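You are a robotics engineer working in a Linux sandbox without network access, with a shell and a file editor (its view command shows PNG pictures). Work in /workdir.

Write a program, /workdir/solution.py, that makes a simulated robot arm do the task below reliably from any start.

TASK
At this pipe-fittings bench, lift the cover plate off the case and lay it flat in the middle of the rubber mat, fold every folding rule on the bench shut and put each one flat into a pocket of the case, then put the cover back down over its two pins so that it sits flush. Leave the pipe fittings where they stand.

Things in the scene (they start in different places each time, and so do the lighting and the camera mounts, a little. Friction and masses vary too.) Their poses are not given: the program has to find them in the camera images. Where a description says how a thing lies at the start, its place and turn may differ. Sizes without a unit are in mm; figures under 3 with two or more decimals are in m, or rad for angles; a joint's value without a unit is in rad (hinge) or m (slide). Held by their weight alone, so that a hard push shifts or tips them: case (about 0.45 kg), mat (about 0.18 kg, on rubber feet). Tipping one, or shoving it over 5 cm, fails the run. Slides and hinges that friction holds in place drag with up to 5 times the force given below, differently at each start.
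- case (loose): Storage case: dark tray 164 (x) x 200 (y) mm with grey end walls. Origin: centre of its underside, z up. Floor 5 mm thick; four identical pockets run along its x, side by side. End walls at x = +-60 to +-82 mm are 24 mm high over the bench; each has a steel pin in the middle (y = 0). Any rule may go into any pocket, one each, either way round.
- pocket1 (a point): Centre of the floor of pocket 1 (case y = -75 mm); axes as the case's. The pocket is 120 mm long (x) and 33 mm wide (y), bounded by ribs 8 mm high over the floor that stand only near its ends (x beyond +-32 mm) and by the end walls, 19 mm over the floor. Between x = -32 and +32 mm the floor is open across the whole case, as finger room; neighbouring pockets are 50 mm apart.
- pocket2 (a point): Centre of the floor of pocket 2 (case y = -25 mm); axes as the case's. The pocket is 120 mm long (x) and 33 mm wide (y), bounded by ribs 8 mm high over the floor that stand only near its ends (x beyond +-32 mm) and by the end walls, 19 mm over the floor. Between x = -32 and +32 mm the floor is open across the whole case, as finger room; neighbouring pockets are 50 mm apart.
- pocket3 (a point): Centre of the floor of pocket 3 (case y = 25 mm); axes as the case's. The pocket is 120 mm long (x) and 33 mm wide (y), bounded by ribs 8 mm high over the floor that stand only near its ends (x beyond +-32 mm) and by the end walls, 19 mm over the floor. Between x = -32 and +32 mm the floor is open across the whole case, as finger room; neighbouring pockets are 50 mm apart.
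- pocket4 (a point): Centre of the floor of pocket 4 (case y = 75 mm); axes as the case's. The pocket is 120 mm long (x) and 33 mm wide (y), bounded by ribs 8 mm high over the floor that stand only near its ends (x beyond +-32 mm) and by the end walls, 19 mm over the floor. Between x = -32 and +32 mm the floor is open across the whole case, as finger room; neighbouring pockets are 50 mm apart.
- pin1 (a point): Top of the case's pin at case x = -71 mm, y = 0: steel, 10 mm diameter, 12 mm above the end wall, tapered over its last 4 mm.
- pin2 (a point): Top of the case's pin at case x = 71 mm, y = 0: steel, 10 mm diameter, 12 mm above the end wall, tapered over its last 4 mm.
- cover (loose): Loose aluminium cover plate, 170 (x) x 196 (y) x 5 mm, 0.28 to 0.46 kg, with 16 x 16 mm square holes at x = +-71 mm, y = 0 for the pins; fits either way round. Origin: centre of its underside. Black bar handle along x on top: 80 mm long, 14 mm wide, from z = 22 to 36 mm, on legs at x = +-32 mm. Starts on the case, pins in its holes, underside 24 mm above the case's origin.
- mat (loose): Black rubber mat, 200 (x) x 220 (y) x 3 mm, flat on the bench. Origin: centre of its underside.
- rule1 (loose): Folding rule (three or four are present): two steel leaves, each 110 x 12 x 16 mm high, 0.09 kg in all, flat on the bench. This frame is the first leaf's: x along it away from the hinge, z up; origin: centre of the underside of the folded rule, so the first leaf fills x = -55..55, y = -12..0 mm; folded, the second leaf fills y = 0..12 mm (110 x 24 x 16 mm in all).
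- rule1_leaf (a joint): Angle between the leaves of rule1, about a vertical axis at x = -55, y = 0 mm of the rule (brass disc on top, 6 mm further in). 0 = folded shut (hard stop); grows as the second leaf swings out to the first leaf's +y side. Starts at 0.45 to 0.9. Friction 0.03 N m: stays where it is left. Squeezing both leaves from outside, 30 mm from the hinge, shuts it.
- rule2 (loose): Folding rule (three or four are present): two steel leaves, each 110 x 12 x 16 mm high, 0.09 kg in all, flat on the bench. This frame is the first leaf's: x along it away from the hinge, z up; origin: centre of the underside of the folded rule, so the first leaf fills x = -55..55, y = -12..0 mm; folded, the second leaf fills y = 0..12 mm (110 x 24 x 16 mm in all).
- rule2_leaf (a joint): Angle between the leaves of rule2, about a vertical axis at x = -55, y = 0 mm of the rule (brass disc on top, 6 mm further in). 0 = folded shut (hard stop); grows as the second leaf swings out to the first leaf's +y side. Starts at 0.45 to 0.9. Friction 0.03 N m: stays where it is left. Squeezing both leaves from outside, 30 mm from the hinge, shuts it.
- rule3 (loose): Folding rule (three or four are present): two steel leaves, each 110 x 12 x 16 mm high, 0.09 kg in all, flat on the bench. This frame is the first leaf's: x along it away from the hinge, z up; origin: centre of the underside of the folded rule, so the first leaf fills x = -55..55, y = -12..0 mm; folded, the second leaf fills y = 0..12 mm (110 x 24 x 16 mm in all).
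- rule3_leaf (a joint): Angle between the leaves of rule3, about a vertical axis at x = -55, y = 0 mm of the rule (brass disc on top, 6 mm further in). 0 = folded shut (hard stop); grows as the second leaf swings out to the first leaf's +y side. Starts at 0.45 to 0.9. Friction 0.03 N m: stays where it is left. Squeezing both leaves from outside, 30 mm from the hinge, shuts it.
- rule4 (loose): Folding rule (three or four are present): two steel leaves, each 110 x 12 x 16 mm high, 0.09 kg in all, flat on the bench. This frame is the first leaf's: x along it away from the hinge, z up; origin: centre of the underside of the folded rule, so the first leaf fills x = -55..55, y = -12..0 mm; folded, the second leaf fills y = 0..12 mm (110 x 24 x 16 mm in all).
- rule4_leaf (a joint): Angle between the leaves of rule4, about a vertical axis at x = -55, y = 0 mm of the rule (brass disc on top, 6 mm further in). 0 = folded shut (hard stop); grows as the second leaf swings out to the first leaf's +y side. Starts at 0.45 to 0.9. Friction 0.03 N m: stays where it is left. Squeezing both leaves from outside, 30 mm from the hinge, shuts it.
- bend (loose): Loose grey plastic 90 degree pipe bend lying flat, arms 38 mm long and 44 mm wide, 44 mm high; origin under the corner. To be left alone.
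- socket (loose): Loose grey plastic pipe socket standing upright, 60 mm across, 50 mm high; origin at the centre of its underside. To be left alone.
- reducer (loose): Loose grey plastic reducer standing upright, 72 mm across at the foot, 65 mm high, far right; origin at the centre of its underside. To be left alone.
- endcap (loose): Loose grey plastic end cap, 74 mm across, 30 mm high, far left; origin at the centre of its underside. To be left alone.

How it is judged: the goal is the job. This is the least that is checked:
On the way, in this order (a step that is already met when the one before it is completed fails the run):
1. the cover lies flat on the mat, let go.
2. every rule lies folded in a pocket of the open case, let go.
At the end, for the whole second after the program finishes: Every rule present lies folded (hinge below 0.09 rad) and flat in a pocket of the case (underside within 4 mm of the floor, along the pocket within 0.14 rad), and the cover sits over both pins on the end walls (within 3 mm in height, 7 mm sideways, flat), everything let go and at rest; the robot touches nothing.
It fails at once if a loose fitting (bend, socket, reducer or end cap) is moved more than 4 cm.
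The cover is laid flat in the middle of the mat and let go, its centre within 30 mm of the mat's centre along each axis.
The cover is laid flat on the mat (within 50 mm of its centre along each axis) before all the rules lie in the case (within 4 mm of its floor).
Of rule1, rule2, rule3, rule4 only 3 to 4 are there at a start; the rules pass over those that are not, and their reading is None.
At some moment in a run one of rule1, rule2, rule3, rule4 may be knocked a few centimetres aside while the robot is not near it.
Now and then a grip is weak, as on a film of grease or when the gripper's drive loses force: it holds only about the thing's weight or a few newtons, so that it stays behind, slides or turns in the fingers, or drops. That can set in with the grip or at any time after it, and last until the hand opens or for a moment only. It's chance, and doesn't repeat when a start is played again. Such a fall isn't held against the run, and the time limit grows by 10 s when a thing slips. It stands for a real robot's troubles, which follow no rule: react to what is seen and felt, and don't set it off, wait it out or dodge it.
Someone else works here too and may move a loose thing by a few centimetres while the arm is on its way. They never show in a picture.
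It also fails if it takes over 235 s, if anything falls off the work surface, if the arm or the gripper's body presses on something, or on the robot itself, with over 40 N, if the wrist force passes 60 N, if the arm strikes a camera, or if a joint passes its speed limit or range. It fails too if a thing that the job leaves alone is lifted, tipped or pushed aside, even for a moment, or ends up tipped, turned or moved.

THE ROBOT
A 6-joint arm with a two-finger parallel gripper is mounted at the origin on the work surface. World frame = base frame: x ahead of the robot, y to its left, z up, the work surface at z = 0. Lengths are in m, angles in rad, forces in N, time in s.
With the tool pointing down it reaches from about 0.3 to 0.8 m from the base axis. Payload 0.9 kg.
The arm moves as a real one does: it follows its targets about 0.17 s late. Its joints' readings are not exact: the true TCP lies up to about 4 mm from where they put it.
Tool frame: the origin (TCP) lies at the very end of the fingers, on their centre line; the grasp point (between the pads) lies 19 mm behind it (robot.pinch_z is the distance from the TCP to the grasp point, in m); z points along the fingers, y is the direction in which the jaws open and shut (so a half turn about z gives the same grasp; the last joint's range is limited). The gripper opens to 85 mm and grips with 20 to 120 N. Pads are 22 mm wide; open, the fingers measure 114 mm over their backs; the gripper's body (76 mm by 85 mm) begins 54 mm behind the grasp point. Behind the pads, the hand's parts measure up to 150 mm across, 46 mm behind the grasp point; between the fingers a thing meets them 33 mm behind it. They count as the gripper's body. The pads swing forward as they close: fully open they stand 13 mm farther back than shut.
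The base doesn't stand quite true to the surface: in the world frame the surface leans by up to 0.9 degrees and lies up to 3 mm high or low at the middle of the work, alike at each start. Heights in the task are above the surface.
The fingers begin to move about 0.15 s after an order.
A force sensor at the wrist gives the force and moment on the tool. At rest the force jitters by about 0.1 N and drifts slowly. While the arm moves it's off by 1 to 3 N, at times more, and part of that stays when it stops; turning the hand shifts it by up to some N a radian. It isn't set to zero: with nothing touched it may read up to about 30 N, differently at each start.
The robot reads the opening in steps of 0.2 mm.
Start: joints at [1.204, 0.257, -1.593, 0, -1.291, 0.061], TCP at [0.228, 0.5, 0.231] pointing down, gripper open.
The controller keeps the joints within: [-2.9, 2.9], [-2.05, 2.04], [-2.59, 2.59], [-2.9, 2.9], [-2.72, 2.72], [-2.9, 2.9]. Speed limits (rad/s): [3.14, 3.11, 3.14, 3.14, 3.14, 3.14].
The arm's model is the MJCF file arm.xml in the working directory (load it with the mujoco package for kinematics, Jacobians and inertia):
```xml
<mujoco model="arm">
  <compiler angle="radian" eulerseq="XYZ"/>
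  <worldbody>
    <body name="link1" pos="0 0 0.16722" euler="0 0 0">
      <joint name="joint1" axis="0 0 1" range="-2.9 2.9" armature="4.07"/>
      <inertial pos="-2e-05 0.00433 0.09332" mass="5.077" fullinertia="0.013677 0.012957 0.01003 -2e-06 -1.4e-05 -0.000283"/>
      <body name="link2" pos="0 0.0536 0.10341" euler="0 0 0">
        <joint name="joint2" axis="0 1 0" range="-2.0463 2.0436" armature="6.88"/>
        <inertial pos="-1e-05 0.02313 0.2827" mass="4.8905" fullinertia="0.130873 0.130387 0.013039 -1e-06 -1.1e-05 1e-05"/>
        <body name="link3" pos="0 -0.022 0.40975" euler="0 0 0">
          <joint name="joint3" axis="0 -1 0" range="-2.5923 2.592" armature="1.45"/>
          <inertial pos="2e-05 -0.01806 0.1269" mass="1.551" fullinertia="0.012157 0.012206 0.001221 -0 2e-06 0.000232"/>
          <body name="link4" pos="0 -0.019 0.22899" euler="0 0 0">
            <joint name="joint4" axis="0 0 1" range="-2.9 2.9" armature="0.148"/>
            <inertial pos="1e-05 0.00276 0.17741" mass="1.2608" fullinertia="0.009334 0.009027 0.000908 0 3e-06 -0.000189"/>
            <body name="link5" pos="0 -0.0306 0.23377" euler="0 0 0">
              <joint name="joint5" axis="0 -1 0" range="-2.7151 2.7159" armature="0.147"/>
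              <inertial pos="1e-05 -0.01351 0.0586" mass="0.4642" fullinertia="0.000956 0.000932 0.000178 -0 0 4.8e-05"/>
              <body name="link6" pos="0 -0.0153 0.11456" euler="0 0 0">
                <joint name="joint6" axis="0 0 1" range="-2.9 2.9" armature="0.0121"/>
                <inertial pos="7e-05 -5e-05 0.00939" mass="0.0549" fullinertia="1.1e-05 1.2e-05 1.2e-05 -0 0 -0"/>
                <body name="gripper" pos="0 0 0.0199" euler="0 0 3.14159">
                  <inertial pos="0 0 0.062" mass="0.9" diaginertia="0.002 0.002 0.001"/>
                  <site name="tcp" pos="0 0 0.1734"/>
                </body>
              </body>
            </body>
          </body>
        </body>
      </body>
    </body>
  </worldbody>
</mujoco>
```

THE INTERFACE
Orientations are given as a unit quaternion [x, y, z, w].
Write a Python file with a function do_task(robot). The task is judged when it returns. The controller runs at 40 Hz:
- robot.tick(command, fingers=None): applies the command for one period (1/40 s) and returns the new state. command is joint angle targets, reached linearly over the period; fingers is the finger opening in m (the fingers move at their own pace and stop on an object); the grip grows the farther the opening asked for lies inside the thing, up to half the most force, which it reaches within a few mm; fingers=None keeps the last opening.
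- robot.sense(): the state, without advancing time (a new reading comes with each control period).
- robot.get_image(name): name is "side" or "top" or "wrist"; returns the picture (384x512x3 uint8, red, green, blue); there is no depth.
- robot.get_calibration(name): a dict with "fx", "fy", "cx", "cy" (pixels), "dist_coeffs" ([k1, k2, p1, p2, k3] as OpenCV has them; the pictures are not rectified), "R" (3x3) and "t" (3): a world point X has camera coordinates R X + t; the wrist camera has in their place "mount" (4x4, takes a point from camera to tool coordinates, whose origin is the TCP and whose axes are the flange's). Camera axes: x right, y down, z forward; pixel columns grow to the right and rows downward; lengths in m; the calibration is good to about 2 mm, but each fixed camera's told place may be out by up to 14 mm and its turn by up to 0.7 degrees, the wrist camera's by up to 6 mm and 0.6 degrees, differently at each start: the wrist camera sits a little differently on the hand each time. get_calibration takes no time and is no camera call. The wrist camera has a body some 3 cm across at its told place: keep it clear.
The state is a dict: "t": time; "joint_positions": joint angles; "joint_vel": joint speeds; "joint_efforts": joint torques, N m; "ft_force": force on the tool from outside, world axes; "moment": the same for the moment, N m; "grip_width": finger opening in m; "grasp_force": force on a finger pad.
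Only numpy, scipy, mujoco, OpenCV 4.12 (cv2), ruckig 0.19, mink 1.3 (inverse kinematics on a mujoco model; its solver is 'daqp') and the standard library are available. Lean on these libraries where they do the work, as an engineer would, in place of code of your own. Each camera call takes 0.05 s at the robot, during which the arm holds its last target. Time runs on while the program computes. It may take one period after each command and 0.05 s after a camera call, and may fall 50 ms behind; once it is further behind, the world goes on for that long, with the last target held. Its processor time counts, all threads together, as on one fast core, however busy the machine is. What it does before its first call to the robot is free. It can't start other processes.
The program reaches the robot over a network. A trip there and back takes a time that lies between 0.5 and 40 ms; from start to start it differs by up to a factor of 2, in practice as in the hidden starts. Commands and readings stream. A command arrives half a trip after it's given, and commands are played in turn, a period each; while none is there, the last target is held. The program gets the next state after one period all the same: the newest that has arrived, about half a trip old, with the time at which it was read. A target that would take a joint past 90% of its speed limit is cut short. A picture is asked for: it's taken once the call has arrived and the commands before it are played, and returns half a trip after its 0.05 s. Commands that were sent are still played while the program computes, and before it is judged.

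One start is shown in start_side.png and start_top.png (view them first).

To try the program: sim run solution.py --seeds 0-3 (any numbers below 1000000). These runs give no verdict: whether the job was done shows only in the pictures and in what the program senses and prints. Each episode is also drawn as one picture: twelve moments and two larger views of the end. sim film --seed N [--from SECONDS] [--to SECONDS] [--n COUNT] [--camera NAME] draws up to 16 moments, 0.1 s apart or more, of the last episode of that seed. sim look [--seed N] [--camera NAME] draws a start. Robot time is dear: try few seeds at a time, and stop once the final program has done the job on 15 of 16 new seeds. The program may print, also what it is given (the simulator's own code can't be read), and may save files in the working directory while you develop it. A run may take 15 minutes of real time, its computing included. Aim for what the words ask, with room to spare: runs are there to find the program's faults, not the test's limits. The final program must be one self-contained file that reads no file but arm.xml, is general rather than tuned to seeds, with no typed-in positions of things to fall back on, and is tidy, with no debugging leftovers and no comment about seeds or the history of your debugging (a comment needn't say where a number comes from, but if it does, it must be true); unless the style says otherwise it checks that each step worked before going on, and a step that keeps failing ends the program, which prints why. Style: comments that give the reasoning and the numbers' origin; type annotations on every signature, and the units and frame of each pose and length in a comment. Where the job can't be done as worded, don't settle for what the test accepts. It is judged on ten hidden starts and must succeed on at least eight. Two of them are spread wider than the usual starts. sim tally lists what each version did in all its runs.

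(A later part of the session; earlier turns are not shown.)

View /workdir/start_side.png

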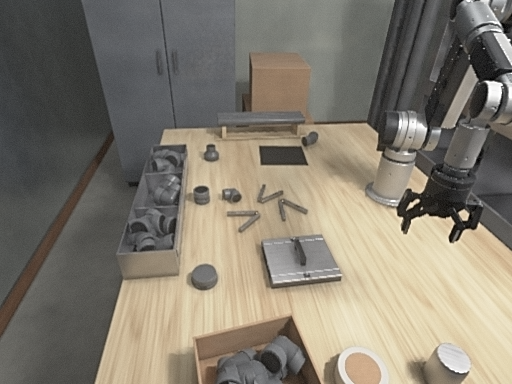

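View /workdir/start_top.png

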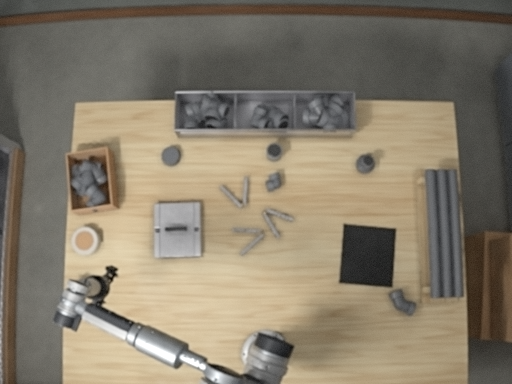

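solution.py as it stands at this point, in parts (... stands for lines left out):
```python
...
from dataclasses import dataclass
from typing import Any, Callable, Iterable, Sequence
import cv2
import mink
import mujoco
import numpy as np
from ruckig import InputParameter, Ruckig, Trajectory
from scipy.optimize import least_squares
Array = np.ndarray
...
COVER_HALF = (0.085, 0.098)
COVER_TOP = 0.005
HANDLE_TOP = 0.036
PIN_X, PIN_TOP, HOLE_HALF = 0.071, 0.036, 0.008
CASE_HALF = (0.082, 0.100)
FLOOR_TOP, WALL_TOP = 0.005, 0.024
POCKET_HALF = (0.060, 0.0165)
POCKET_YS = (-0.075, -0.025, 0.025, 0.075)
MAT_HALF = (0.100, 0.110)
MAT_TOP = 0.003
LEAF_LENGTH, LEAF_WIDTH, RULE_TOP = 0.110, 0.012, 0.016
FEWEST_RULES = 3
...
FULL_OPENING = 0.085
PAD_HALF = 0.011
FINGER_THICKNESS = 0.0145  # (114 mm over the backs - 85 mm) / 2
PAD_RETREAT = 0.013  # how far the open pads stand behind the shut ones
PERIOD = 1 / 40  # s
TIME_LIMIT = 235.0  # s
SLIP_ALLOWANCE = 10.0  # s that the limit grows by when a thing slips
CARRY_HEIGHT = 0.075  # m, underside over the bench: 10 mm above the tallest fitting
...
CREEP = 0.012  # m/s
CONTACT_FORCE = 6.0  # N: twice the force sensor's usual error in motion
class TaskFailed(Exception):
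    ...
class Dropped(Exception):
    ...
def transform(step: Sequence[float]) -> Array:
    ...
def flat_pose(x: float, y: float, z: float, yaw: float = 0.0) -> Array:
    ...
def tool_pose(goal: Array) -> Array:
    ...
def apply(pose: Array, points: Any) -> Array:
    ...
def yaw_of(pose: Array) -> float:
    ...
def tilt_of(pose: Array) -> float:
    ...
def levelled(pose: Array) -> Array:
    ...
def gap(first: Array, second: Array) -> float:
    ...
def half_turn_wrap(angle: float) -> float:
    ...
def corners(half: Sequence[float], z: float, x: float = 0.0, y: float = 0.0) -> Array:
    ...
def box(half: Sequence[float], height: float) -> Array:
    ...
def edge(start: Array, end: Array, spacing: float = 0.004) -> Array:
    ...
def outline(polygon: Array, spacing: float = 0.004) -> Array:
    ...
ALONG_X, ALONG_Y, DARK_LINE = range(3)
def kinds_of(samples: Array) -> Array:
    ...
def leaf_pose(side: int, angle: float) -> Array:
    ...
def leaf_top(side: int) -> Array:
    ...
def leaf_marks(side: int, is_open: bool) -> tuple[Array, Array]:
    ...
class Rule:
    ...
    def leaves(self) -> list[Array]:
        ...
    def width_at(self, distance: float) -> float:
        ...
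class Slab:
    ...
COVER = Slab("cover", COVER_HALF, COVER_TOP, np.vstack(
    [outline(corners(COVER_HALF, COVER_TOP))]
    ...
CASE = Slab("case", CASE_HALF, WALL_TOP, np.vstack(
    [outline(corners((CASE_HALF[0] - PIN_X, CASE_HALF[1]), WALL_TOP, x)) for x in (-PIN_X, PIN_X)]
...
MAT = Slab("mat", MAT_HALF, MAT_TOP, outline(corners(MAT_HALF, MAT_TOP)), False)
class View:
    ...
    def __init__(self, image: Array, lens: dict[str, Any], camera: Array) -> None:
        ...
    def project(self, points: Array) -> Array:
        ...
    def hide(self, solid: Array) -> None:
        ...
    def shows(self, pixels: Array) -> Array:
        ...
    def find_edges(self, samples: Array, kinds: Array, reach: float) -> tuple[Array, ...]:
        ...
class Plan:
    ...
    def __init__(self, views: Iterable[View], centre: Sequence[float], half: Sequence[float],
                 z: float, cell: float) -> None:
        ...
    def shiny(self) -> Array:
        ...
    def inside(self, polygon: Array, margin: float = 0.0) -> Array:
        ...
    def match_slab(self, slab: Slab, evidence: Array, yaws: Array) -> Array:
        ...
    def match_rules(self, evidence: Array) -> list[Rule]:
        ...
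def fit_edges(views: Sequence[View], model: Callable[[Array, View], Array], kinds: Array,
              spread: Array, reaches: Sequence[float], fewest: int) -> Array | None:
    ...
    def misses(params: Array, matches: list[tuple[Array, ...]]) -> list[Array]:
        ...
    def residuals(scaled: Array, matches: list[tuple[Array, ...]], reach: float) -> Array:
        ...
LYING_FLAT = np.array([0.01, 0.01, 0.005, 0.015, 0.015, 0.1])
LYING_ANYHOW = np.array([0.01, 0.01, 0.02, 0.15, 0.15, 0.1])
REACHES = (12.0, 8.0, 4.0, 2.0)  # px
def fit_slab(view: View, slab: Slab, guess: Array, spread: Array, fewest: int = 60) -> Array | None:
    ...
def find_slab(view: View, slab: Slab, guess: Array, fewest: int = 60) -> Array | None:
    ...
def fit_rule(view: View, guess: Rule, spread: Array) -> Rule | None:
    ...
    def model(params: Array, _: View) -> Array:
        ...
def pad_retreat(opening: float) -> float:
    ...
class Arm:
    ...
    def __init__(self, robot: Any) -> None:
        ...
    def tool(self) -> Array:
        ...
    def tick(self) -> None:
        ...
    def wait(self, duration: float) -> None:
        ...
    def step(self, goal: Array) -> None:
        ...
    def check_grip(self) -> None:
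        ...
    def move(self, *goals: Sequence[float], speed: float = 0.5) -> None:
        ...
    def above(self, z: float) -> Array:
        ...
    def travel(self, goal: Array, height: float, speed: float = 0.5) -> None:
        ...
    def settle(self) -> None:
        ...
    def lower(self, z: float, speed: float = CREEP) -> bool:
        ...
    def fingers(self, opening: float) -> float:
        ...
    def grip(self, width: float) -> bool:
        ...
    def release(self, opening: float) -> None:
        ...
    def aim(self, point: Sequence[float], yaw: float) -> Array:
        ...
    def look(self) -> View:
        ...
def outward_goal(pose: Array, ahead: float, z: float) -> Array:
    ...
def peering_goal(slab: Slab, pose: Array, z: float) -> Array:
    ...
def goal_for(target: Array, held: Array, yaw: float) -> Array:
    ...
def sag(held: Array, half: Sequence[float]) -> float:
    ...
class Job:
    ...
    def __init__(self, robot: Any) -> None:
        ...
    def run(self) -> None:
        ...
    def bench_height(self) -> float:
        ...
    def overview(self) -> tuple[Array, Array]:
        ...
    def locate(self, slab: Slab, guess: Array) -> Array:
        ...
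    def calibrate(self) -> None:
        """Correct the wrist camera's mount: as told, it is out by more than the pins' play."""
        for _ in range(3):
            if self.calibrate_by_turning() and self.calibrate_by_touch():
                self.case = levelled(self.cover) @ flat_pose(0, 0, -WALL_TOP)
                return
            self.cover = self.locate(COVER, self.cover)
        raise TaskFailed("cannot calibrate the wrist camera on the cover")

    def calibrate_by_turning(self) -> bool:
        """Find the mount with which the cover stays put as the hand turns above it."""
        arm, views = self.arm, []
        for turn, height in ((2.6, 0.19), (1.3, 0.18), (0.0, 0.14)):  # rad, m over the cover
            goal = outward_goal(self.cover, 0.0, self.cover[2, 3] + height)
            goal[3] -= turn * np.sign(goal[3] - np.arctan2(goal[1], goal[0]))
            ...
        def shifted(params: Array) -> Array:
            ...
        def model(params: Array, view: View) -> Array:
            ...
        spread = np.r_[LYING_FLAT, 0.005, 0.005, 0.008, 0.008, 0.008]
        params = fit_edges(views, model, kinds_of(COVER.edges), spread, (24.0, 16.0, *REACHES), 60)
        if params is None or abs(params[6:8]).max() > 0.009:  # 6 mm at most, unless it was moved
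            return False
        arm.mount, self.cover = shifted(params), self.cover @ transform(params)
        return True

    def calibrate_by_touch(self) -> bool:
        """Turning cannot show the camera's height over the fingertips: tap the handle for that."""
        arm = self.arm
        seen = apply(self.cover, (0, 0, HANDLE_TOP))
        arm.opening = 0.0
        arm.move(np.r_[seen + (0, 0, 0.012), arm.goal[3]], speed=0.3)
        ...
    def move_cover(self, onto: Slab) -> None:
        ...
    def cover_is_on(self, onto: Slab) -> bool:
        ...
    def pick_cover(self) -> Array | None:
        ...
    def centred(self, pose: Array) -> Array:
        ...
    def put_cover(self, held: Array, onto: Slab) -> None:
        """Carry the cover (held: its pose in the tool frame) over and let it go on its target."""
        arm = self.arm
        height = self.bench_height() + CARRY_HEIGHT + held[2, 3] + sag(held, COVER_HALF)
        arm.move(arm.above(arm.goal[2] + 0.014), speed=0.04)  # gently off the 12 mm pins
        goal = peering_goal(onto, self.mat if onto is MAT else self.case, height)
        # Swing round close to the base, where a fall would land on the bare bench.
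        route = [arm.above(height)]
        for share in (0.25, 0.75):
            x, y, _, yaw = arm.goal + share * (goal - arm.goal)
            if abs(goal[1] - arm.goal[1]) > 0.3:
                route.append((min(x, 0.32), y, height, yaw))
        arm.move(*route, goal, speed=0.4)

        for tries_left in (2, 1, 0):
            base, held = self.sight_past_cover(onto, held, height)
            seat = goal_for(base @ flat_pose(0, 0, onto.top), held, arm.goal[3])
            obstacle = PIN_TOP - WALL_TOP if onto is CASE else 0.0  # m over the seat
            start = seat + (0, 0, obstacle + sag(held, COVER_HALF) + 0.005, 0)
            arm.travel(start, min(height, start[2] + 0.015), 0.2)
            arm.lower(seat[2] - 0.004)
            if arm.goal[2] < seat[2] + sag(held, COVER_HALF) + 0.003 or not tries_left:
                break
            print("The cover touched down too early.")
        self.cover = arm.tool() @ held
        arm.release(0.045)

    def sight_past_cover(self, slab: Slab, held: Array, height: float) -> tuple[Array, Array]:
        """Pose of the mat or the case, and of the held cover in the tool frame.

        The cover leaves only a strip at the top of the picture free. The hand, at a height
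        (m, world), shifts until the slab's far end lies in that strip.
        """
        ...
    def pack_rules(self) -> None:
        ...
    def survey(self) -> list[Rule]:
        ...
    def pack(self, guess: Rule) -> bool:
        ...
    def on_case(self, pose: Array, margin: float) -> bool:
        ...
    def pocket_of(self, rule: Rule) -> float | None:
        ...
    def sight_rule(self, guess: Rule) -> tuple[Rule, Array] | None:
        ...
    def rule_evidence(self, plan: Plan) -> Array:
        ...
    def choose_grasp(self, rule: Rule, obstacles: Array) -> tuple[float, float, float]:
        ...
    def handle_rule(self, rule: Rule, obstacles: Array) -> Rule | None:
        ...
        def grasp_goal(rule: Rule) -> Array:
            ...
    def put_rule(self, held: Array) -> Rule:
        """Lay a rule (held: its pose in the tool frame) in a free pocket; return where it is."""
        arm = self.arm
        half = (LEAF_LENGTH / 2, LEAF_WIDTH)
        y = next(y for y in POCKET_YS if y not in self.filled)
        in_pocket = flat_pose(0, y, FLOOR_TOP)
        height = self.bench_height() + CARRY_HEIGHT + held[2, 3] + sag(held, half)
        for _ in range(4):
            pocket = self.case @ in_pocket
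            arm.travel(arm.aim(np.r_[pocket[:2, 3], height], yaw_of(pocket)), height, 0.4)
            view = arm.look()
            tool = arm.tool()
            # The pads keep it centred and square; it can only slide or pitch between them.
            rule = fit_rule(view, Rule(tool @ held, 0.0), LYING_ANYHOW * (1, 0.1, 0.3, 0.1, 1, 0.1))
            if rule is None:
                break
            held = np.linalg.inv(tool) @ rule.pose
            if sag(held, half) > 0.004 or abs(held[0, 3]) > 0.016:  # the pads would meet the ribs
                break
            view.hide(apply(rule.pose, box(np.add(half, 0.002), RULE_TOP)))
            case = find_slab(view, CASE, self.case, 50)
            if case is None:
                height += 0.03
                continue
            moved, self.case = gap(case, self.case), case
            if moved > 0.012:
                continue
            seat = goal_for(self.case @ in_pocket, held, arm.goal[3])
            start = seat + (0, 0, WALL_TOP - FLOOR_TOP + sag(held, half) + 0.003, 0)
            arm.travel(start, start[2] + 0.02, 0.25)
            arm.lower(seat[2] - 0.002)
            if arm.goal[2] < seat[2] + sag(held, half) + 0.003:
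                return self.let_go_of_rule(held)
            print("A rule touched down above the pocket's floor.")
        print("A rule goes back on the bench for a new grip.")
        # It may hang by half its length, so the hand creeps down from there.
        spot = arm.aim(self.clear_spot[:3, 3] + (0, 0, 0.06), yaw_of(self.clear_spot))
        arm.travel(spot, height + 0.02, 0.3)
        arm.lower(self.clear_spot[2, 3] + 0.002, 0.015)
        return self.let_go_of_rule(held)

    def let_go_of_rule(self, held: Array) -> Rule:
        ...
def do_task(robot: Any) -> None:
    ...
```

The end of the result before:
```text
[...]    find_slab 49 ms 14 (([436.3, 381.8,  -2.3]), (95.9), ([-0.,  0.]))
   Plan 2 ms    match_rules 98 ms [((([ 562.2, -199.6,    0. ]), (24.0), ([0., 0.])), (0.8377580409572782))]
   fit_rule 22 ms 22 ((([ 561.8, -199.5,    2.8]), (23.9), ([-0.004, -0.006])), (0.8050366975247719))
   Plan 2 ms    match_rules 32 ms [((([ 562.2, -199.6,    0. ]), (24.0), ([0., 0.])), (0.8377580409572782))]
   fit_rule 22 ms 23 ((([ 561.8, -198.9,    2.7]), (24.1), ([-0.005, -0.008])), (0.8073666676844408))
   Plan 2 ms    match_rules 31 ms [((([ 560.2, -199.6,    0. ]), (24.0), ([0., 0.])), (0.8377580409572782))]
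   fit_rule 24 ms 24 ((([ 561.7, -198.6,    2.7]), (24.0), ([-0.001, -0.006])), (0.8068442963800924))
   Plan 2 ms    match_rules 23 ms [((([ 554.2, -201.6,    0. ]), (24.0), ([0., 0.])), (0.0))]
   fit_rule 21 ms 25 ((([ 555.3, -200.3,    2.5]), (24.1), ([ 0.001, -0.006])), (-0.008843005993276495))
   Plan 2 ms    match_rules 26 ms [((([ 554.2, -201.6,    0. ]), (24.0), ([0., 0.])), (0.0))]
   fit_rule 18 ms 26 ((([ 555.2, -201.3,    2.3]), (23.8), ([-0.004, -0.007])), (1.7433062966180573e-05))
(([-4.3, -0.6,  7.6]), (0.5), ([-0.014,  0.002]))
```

```bash
cd /workdir; cat > dev.py <<'EOF'
import numpy as np, cv2, pickle, os, functools, traceback, types, sys
so=types.ModuleType('so'); sys.modules['so']=so
exec(compile(open('solution.py').read(),'solution.py','exec'),so.__dict__)
np.set_printoptions(precision=1,suppress=True,linewidth=200)
LOG=[];VIEWS=[];G={};TICKS=[]
def fmt(x):
    if isinstance(x,so.Rule): return 'R(%s a%.2f)'%(fmt(x.pose),x.angle)
    if isinstance(x,so.Slab): return x.name
    if isinstance(x,so.View): return 'v%d'%x.n
    if isinstance(x,np.ndarray):
        if x.shape==(4,4): return '[%.1f %.1f %.1f y%.1f t%.3f,%.3f]'%(*x[:3,3]*1e3,np.degrees(so.yaw_of(x)),*x[2,:2])
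        return '~'
    if isinstance(x,(tuple,list)): return '('+', '.join(map(fmt,x))+')'
    if isinstance(x,float): return '%.4f'%x
    if isinstance(x,(so.Job,so.Arm,so.Plan)): return ''
    return str(x)
def now(): return G['r'].sense()['t']
def wrap(o,n,args=False,extra=None):
    f=getattr(o,n)
    def g(*a,**k):
        try: r=f(*a,**k)
        except Exception as e: LOG.append('%.1f %s !! %r'%(now(),n,e)); raise
        LOG.append('%.1f %s %s -> %s %s'%(now(),n,fmt(a) if args else '',fmt(r),extra(a,r) if extra else '')); return r
    setattr(o,n,g)
vi=so.View.__init__
def vinit(s,image,lens,camera):
    vi(s,image,lens,camera); s.n=len(VIEWS); s.rec=dict(image=image,lens=lens,camera=camera,t=now(),pts=[],usable=s.usable,state=G['r'].sense()); VIEWS.append(s.rec)
so.View.__init__=vinit
def ex_slab(a,r):
    a[0].rec['pts'].append((r is not None,a[0].project(so.apply(a[2] if r is None else r,a[1].edges[:,0])))); return ''
def ex_rule(a,r):
    a[0].rec['pts'].append((r is not None,a[0].project(np.vstack([so.outline(l)[:,0] for l in (r or a[1]).leaves()])))); return ''
wrap(so,'fit_slab',True,ex_slab); wrap(so,'fit_rule',True,ex_rule)
for n in 'overview survey cover_is_on pick_cover choose_grasp pocket_of pack centred'.split(): wrap(so.Job,n)
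for n in ('calibrate_by_turning','calibrate_by_touch'): wrap(so.Job,n,extra=lambda a,r:fmt(a[0].cover)+' dmount '+str((a[0].arm.mount-a[0].arm.lens['mount'])[:3,3]*1e3))
wrap(so.Job,'sight_past_cover'); wrap(so.Job,'let_go_of_rule',True)
wrap(so.Arm,'lower',True,lambda a,r:'goal '+str(a[0].goal[:3]*1e3)+' err '+str((a[0].tool()[:3,3]-a[0].goal[:3])*1e3))
wrap(so.Arm,'fingers',True,lambda a,r:'gf %.0f'%a[0].state['grasp_force'])
tk=so.Arm.tick
def tick(s):
    if 'hook' in G: G['hook'](s)
    tk(s); TICKS.append((s.state['t'],*s.goal,*s.state['ft_force'],s.state['grip_width'],s.state['grasp_force'],s.opening))
so.Arm.tick=tick
def do_task(robot):
    G['r']=robot; key='%.4f'%abs(robot.get_calibration('top')['t'][0]*1e3+robot.get_calibration('wrist')['fx'])
    try: so.do_task(robot)
    except Exception: print(traceback.format_exc())
    finally:
        print('key',key); open(f'd/{key}.log','w').write('\n'.join(LOG)+'\n'); pickle.dump((VIEWS,np.array(TICKS)),open(f'd/{key}.pkl','wb'))
EOF
cat > show.py <<'EOF'
import sys,pickle,cv2,numpy as np
V,T=pickle.load(open(f'd/{sys.argv[1]}.pkl','rb')); ids=[int(x) for x in sys.argv[2:]] or range(len(V)); ims=[]
for i in ids:
    v=V[i]; im=v['image'][...,::-1].copy()
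    for ok,P in v['pts']:
        for p in P: cv2.circle(im,(int(p[0]*16),int(p[1]*16)),12,(0,255,0) if ok else (0,0,255),-1,cv2.LINE_AA,4)
    cv2.putText(im,'%d t%.1f'%(i,v['t']),(5,375),0,.8,(0,255,255),2); ims.append(im)
c=3 if len(ims)<=12 else 7
while len(ims)%c: ims.append(ims[0]*0)
m=np.vstack([np.hstack(ims[j:j+c]) for j in range(0,len(ims),c)])
if c>3: m=cv2.resize(m,None,fx=.55,fy=.55,interpolation=cv2.INTER_AREA)
cv2.imwrite('m.png',m)
EOF
time sim run dev.py --seeds 1; cat $(ls -t d/*.log | head -1) | cut -c1-220
```

```text
seed 1: ran (90.62 s, 2.47 s of it while the program computed)
  peaks (forces smoothed over 0.04 s; joint_speed as a share of its limit): {'wrist_N': 28.82, 'joint_speed': 0.54}; upsets: ['rule3 knocked at 42.0 s']
  printed:
    Stopped: the arm cannot reach [ 0.7 -0.5  0.2 -0.4].
    key 429.2096
seed 1 drawn, picture: /workdir/pics/film_4_1.png
1 run
0.3 overview  -> ([432.0 400.0 24.0 y100.0 t0.000,0.000], [548.0 -284.0 0.0 y90.0 t0.000,0.000]) 
2.5 fit_slab (v1, cover, [449.0 381.0 24.0 y100.0 t0.000,0.000], ~, 60) -> [450.3 381.2 23.7 y100.7 t-0.003,-0.019] 
4.4 fit_slab (v2, cover, [443.3 380.2 23.7 y100.7 t0.000,0.000], ~, 60) -> [444.2 379.4 23.3 y100.7 t-0.001,-0.008] 
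6.3 fit_slab (v3, cover, [443.2 372.4 23.3 y100.7 t0.000,0.000], ~, 60) -> [444.3 373.8 23.6 y100.8 t-0.011,-0.006] 
6.5 calibrate_by_turning  -> True [448.1 376.4 23.3 y100.5 t-0.008,-0.013] dmount [1.1 3.3 0. ]
9.3 lower (, 0.0493, 0.0080) -> True goal [447.6 376.7  59. ] err [ 0. -0. -0.]
9.7 calibrate_by_touch  -> True [448.1 376.4 23.0 y100.5 t-0.008,-0.013] dmount [1.1 3.3 0.2]
10.3 fit_slab (v4, cover, [448.1 376.4 23.0 y100.5 t-0.008,-0.013], ~) -> [447.5 376.9 23.6 y100.5 t-0.008,-0.013] 
11.7 lower (, 0.0356, 0.0400) -> False goal [447.  377.1  35.6] err [ 0.  -0.2  0.4]
12.1 fingers (, 0.0000) -> 0.0129 gf 62
12.1 centred  -> [-0.4 0.0 12.3 y0.0 t0.009,0.000] 
12.1 pick_cover  -> [-0.4 0.0 12.3 y0.0 t0.009,0.000] 
17.1 fit_slab (v5, cover, [548.0 -283.5 75.6 y-90.0 t-0.008,0.000], ~) -> [548.2 -283.7 75.5 y-90.2 t-0.013,-0.007] 
17.2 fit_slab (v5, mat, [571.0 -432.0 0.0 y93.0 t0.000,0.000], ~, 45) -> None 
17.9 fit_slab (v6, cover, [548.1 -295.7 75.1 y-90.2 t-0.013,-0.007], ~) -> [548.1 -295.7 75.1 y-90.2 t-0.013,-0.007] 
18.0 fit_slab (v6, mat, [574.0 -303.0 0.0 y87.0 t0.000,0.000], ~, 45) -> None 
18.8 fit_slab (v7, cover, [548.1 -284.1 75.0 y-90.2 t-0.013,-0.007], ~) -> [548.1 -284.1 75.0 y-90.2 t-0.013,-0.007] 
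18.8 fit_slab (v7, mat, [571.0 -429.0 0.0 y93.0 t0.000,0.000], ~, 45) -> None 
19.6 fit_slab (v8, cover, [548.3 -295.6 75.3 y-90.1 t-0.012,-0.006], ~) -> [548.3 -295.6 75.3 y-90.1 t-0.011,-0.006] 
19.7 fit_slab (v8, mat, [574.0 -303.0 0.0 y87.0 t0.000,0.000], ~, 45) -> [569.6 -303.9 4.3 y88.1 t-0.003,-0.001] 
20.7 fit_slab (v9, cover, [569.7 -304.0 75.5 y-92.1 t-0.011,-0.006], ~) -> [569.6 -304.0 75.5 y-92.1 t-0.012,-0.006] 
20.8 fit_slab (v9, mat, [568.6 -301.9 4.3 y88.1 t0.000,0.000], ~, 45) -> [569.8 -303.8 4.8 y88.1 t-0.001,-0.000] 
20.8 sight_past_cover  -> ([569.8 -303.8 4.8 y88.1 t-0.001,-0.000], [-0.2 -0.2 12.3 y0.2 t0.013,0.006]) 
22.8 lower (, 0.0161) -> True goal [ 569.6 -303.9   20.5] err [ 0.2  0.1 -0.2]
23.2 fingers (, 0.0450) -> 0.0449 gf 0
24.8 fit_slab (v10, cover, [569.0 -304.7 8.0 y-91.9 t-0.000,0.000], ~, 60) -> [569.5 -305.0 8.3 y-91.9 t0.011,0.006] 
25.1 fit_slab (v11, mat, [568.8 -304.8 4.8 y88.1 t0.000,0.000], ~, 60) -> [568.9 -304.2 3.4 y88.1 t-0.010,-0.005] 
25.1 cover_is_on  -> True 
30.2 survey  -> (R([486.6 171.0 1.2 y91.5 t0.000,0.000] a0.89), R([621.6 160.1 1.2 y-133.5 t0.000,0.000] a0.89), R([439.8 -109.2 1.2 y85.5 t0.000,0.000] a0.89), R([676.4 -482.3 1.2 y165.0 t0.000,0.000] a0.31)) 
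32.2 fit_rule (v15, R([486.6 172.0 1.2 y90.0 t0.000,0.000] a0.84), ~) -> R([486.2 171.9 0.1 y91.0 t-0.020,0.002] a0.84) 
32.2 pocket_of  -> None 
32.2 choose_grasp  -> (0.0300, 0.0770, 0.0120) 
33.6 fit_rule (v16, R([486.2 171.9 0.1 y91.0 t-0.020,0.002] a0.84), ~) -> R([485.7 172.7 -0.1 y91.2 t-0.014,0.001] a0.84) 
34.8 lower (, 0.0042, 0.0150) -> False goal [486.2 147.8   4.2] err [-0.1 -0.1  0.1]
35.4 fingers (, 0.0225) -> 0.0230 gf 27
35.8 fingers (, 0.0380) -> 0.0380 gf 0
37.2 fit_rule (v17, R([485.7 165.7 -0.1 y90.0 t0.000,0.000] a0.00), ~) -> R([485.9 165.2 0.4 y91.0 t-0.016,0.010] a-0.01) 
37.2 pocket_of  -> None 
37.2 choose_grasp  -> (0.0550, 0.0380, 0.0120) 
38.6 fit_rule (v18, R([485.9 165.2 0.4 y91.0 t-0.016,0.010] a-0.01), ~) -> R([485.2 165.9 0.3 y91.3 t-0.009,0.004] a-0.00) 
40.3 lower (, 0.0043, 0.0150) -> False goal [485.2 165.9   4.3] err [-0.1  0.   0.2]
40.7 fingers (, 0.0000) -> 0.0215 gf 60
40.7 centred  -> [-0.2 -0.0 4.3 y-0.0 t0.009,0.000] 
42.6 fit_rule (v19, R([522.0 389.4 77.3 y100.4 t-0.008,-0.001] a0.00), ~) -> R([521.2 389.3 77.2 y100.1 t-0.011,-0.005] a-0.02) 
42.7 fit_slab (v19, case, [447.1 375.4 -1.0 y100.5 t0.000,0.000], ~, 50) -> [447.2 376.8 -1.7 y100.4 t-0.002,0.001] 
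45.8 lower (, 0.0057) -> True goal [521.7 390.6   9.3] err [ 0.  0. -0.]
46.1 fingers (, 0.0320) -> 0.0321 gf 0
47.0 let_go_of_rule (, [-0.1 -0.8 4.4 y0.3 t0.011,0.004]) -> R([521.0 390.4 4.9 y100.4 t0.000,0.000] a0.00) 
48.1 fit_slab (v20, case, [446.2 375.8 -1.7 y100.4 t0.000,0.000], ~, 60) -> [447.5 376.6 -0.5 y100.4 t-0.004,-0.012] 
48.2 fit_rule (v20, R([520.4 392.7 4.9 y99.0 t0.000,0.000] a0.00), ~) -> R([521.6 390.6 5.9 y100.4 t0.004,0.000] a-0.00) 
48.2 pocket_of  -> -0.0750 
48.2 pack  -> True 
50.0 fit_rule (v21, R([616.7 173.2 1.2 y-135.0 t0.000,0.000] a0.84), ~) -> R([615.8 172.6 1.0 y-135.4 t-0.011,0.008] a0.84) 
50.0 pocket_of  -> None 
50.0 choose_grasp  -> (0.0300, 0.0769, 0.0120) 
51.4 fit_rule (v22, R([615.8 172.6 1.0 y-135.4 t-0.011,0.008] a0.84), ~) -> R([615.4 173.4 1.5 y-135.3 t-0.005,0.012] a0.84) 
52.5 lower (, 0.0056, 0.0150) -> False goal [633.1 191.    5.6] err [-0.1  0.   0.1]
53.1 fingers (, 0.0225) -> 0.0230 gf 26
53.5 fingers (, 0.0380) -> 0.0380 gf 0
54.9 fit_rule (v23, R([620.5 178.5 1.5 y-135.0 t0.000,0.000] a0.00), ~) -> R([619.7 177.8 0.5 y-135.3 t0.021,-0.002] a-0.00) 
54.9 pocket_of  -> None 
54.9 choose_grasp  -> (0.0550, 0.0380, 0.0120) 
56.2 fit_rule (v24, R([619.7 177.8 0.5 y-135.3 t0.021,-0.002] a-0.00), ~) -> R([619.7 178.7 0.9 y-135.3 t0.008,0.002] a-0.00) 
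57.9 lower (, 0.0049, 0.0150) -> False goal [619.7 178.7   4.9] err [-0.1 -0.   0.1]
58.3 fingers (, 0.0000) -> 0.0215 gf 61
58.3 centred  -> [-0.3 -0.0 4.4 y-180.0 t-0.009,0.000] 
60.2 fit_rule (v25, R([472.7 380.1 77.1 y-79.7 t0.009,-0.000] a0.00), ~) -> R([472.0 380.4 77.5 y-80.0 t0.010,0.005] a-0.01) 
60.3 fit_slab (v25, case, [443.5 375.6 -0.5 y100.4 t0.000,0.000], ~, 50) -> [447.5 377.0 -2.0 y100.5 t-0.001,-0.002] 
63.5 lower (, 0.0051) -> True goal [472.8 381.6   8.1] err [ 0.   0.1 -0. ]
63.9 fingers (, 0.0320) -> 0.0321 gf 0
64.7 let_go_of_rule (, [0.1 -0.6 4.1 y-179.7 t-0.010,-0.005]) -> R([472.1 381.6 4.0 y-79.5 t0.000,0.000] a0.00) 
65.9 fit_slab (v26, case, [446.5 376.0 -2.0 y100.5 t0.000,0.000], ~, 60) -> [448.0 376.7 -1.2 y100.4 t-0.010,-0.010] 
65.9 fit_rule (v26, R([472.7 379.3 4.0 y-81.0 t0.000,0.000] a0.00), ~) -> R([472.5 382.4 6.3 y-79.5 t-0.009,0.000] a-0.00) 
65.9 pocket_of  -> -0.0250 
65.9 pack  -> True 
68.0 fit_rule (v27, R([440.7 -110.2 1.2 y87.0 t0.000,0.000] a0.84), ~) -> R([439.3 -110.1 2.0 y86.4 t-0.014,0.006] a0.83) 
68.0 pocket_of  -> None 
68.0 choose_grasp  -> (0.0300, 0.0762, 0.0120) 
69.4 fit_rule (v28, R([439.3 -110.1 2.0 y86.4 t-0.014,0.006] a0.83), ~) -> R([439.1 -109.5 1.3 y86.6 t-0.011,0.009] a0.83) 
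70.6 lower (, 0.0056, 0.0150) -> False goal [ 437.6 -134.4    5.6] err [-0.1 -0.1  0.1]
71.2 fingers (, 0.0225) -> 0.0230 gf 26
71.6 fingers (, 0.0380) -> 0.0380 gf 0
73.0 fit_rule (v29, R([437.9 -116.5 1.3 y87.0 t0.000,0.000] a0.00), ~) -> R([438.6 -116.5 2.6 y86.5 t-0.010,-0.001] a-0.00) 
73.0 pocket_of  -> None 
73.0 choose_grasp  -> (0.0550, 0.0380, 0.0120) 
74.3 fit_rule (v30, R([438.6 -116.5 2.6 y86.5 t-0.010,-0.001] a-0.00), ~) -> R([438.2 -116.1 1.8 y86.8 t-0.007,-0.003] a0.00) 
76.0 lower (, 0.0058, 0.0150) -> False goal [ 438.2 -116.     5.8] err [-0.2 -0.4  0.1]
76.4 fingers (, 0.0000) -> 0.0213 gf 60
76.4 centred  -> [0.1 -0.0 4.3 y0.0 t0.007,0.000] 
79.0 fit_rule (v31, R([423.7 371.5 76.8 y100.4 t-0.007,-0.001] a0.00), ~) -> R([423.0 371.0 76.3 y100.1 t-0.014,-0.004] a-0.02) 
79.1 fit_slab (v31, case, [447.0 378.7 -1.2 y100.4 t0.000,0.000], ~, 50) -> [447.7 376.9 -1.0 y100.5 t-0.014,-0.016] 
82.3 lower (, 0.0064) -> True goal [423.8 372.8   8.8] err [ 0.1 -0.  -0. ]
82.7 fingers (, 0.0320) -> 0.0321 gf 0
83.5 let_go_of_rule (, [-0.3 -0.8 4.9 y0.3 t0.015,0.004]) -> R([423.1 372.4 3.9 y100.5 t0.000,0.000] a0.00) 
84.7 fit_slab (v32, case, [446.7 375.9 -1.0 y100.5 t0.000,0.000], ~, 60) -> [448.0 376.7 -0.8 y100.4 t-0.011,-0.012] 
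84.7 fit_rule (v32, R([422.5 374.7 3.9 y99.0 t0.000,0.000] a0.00), ~) -> R([423.8 373.2 6.1 y100.4 t0.013,-0.003] a-0.00) 
84.7 pocket_of  -> 0.0250 
84.7 pack  -> True 
87.9 fit_rule (v33, R([686.7 -493.3 1.2 y-18.0 t0.000,0.000] a0.73), ~) -> None 
89.0 fit_rule (v34, R([688.3 -494.9 1.2 y-25.5 t0.000,0.000] a0.68), ~) -> None 
89.3 pack !! TaskFailed('the arm cannot reach [ 0.7 -0.5  0.2 -0.4]')

real	1m5.724s
user	0m0.020s
sys	0m0.009s
```

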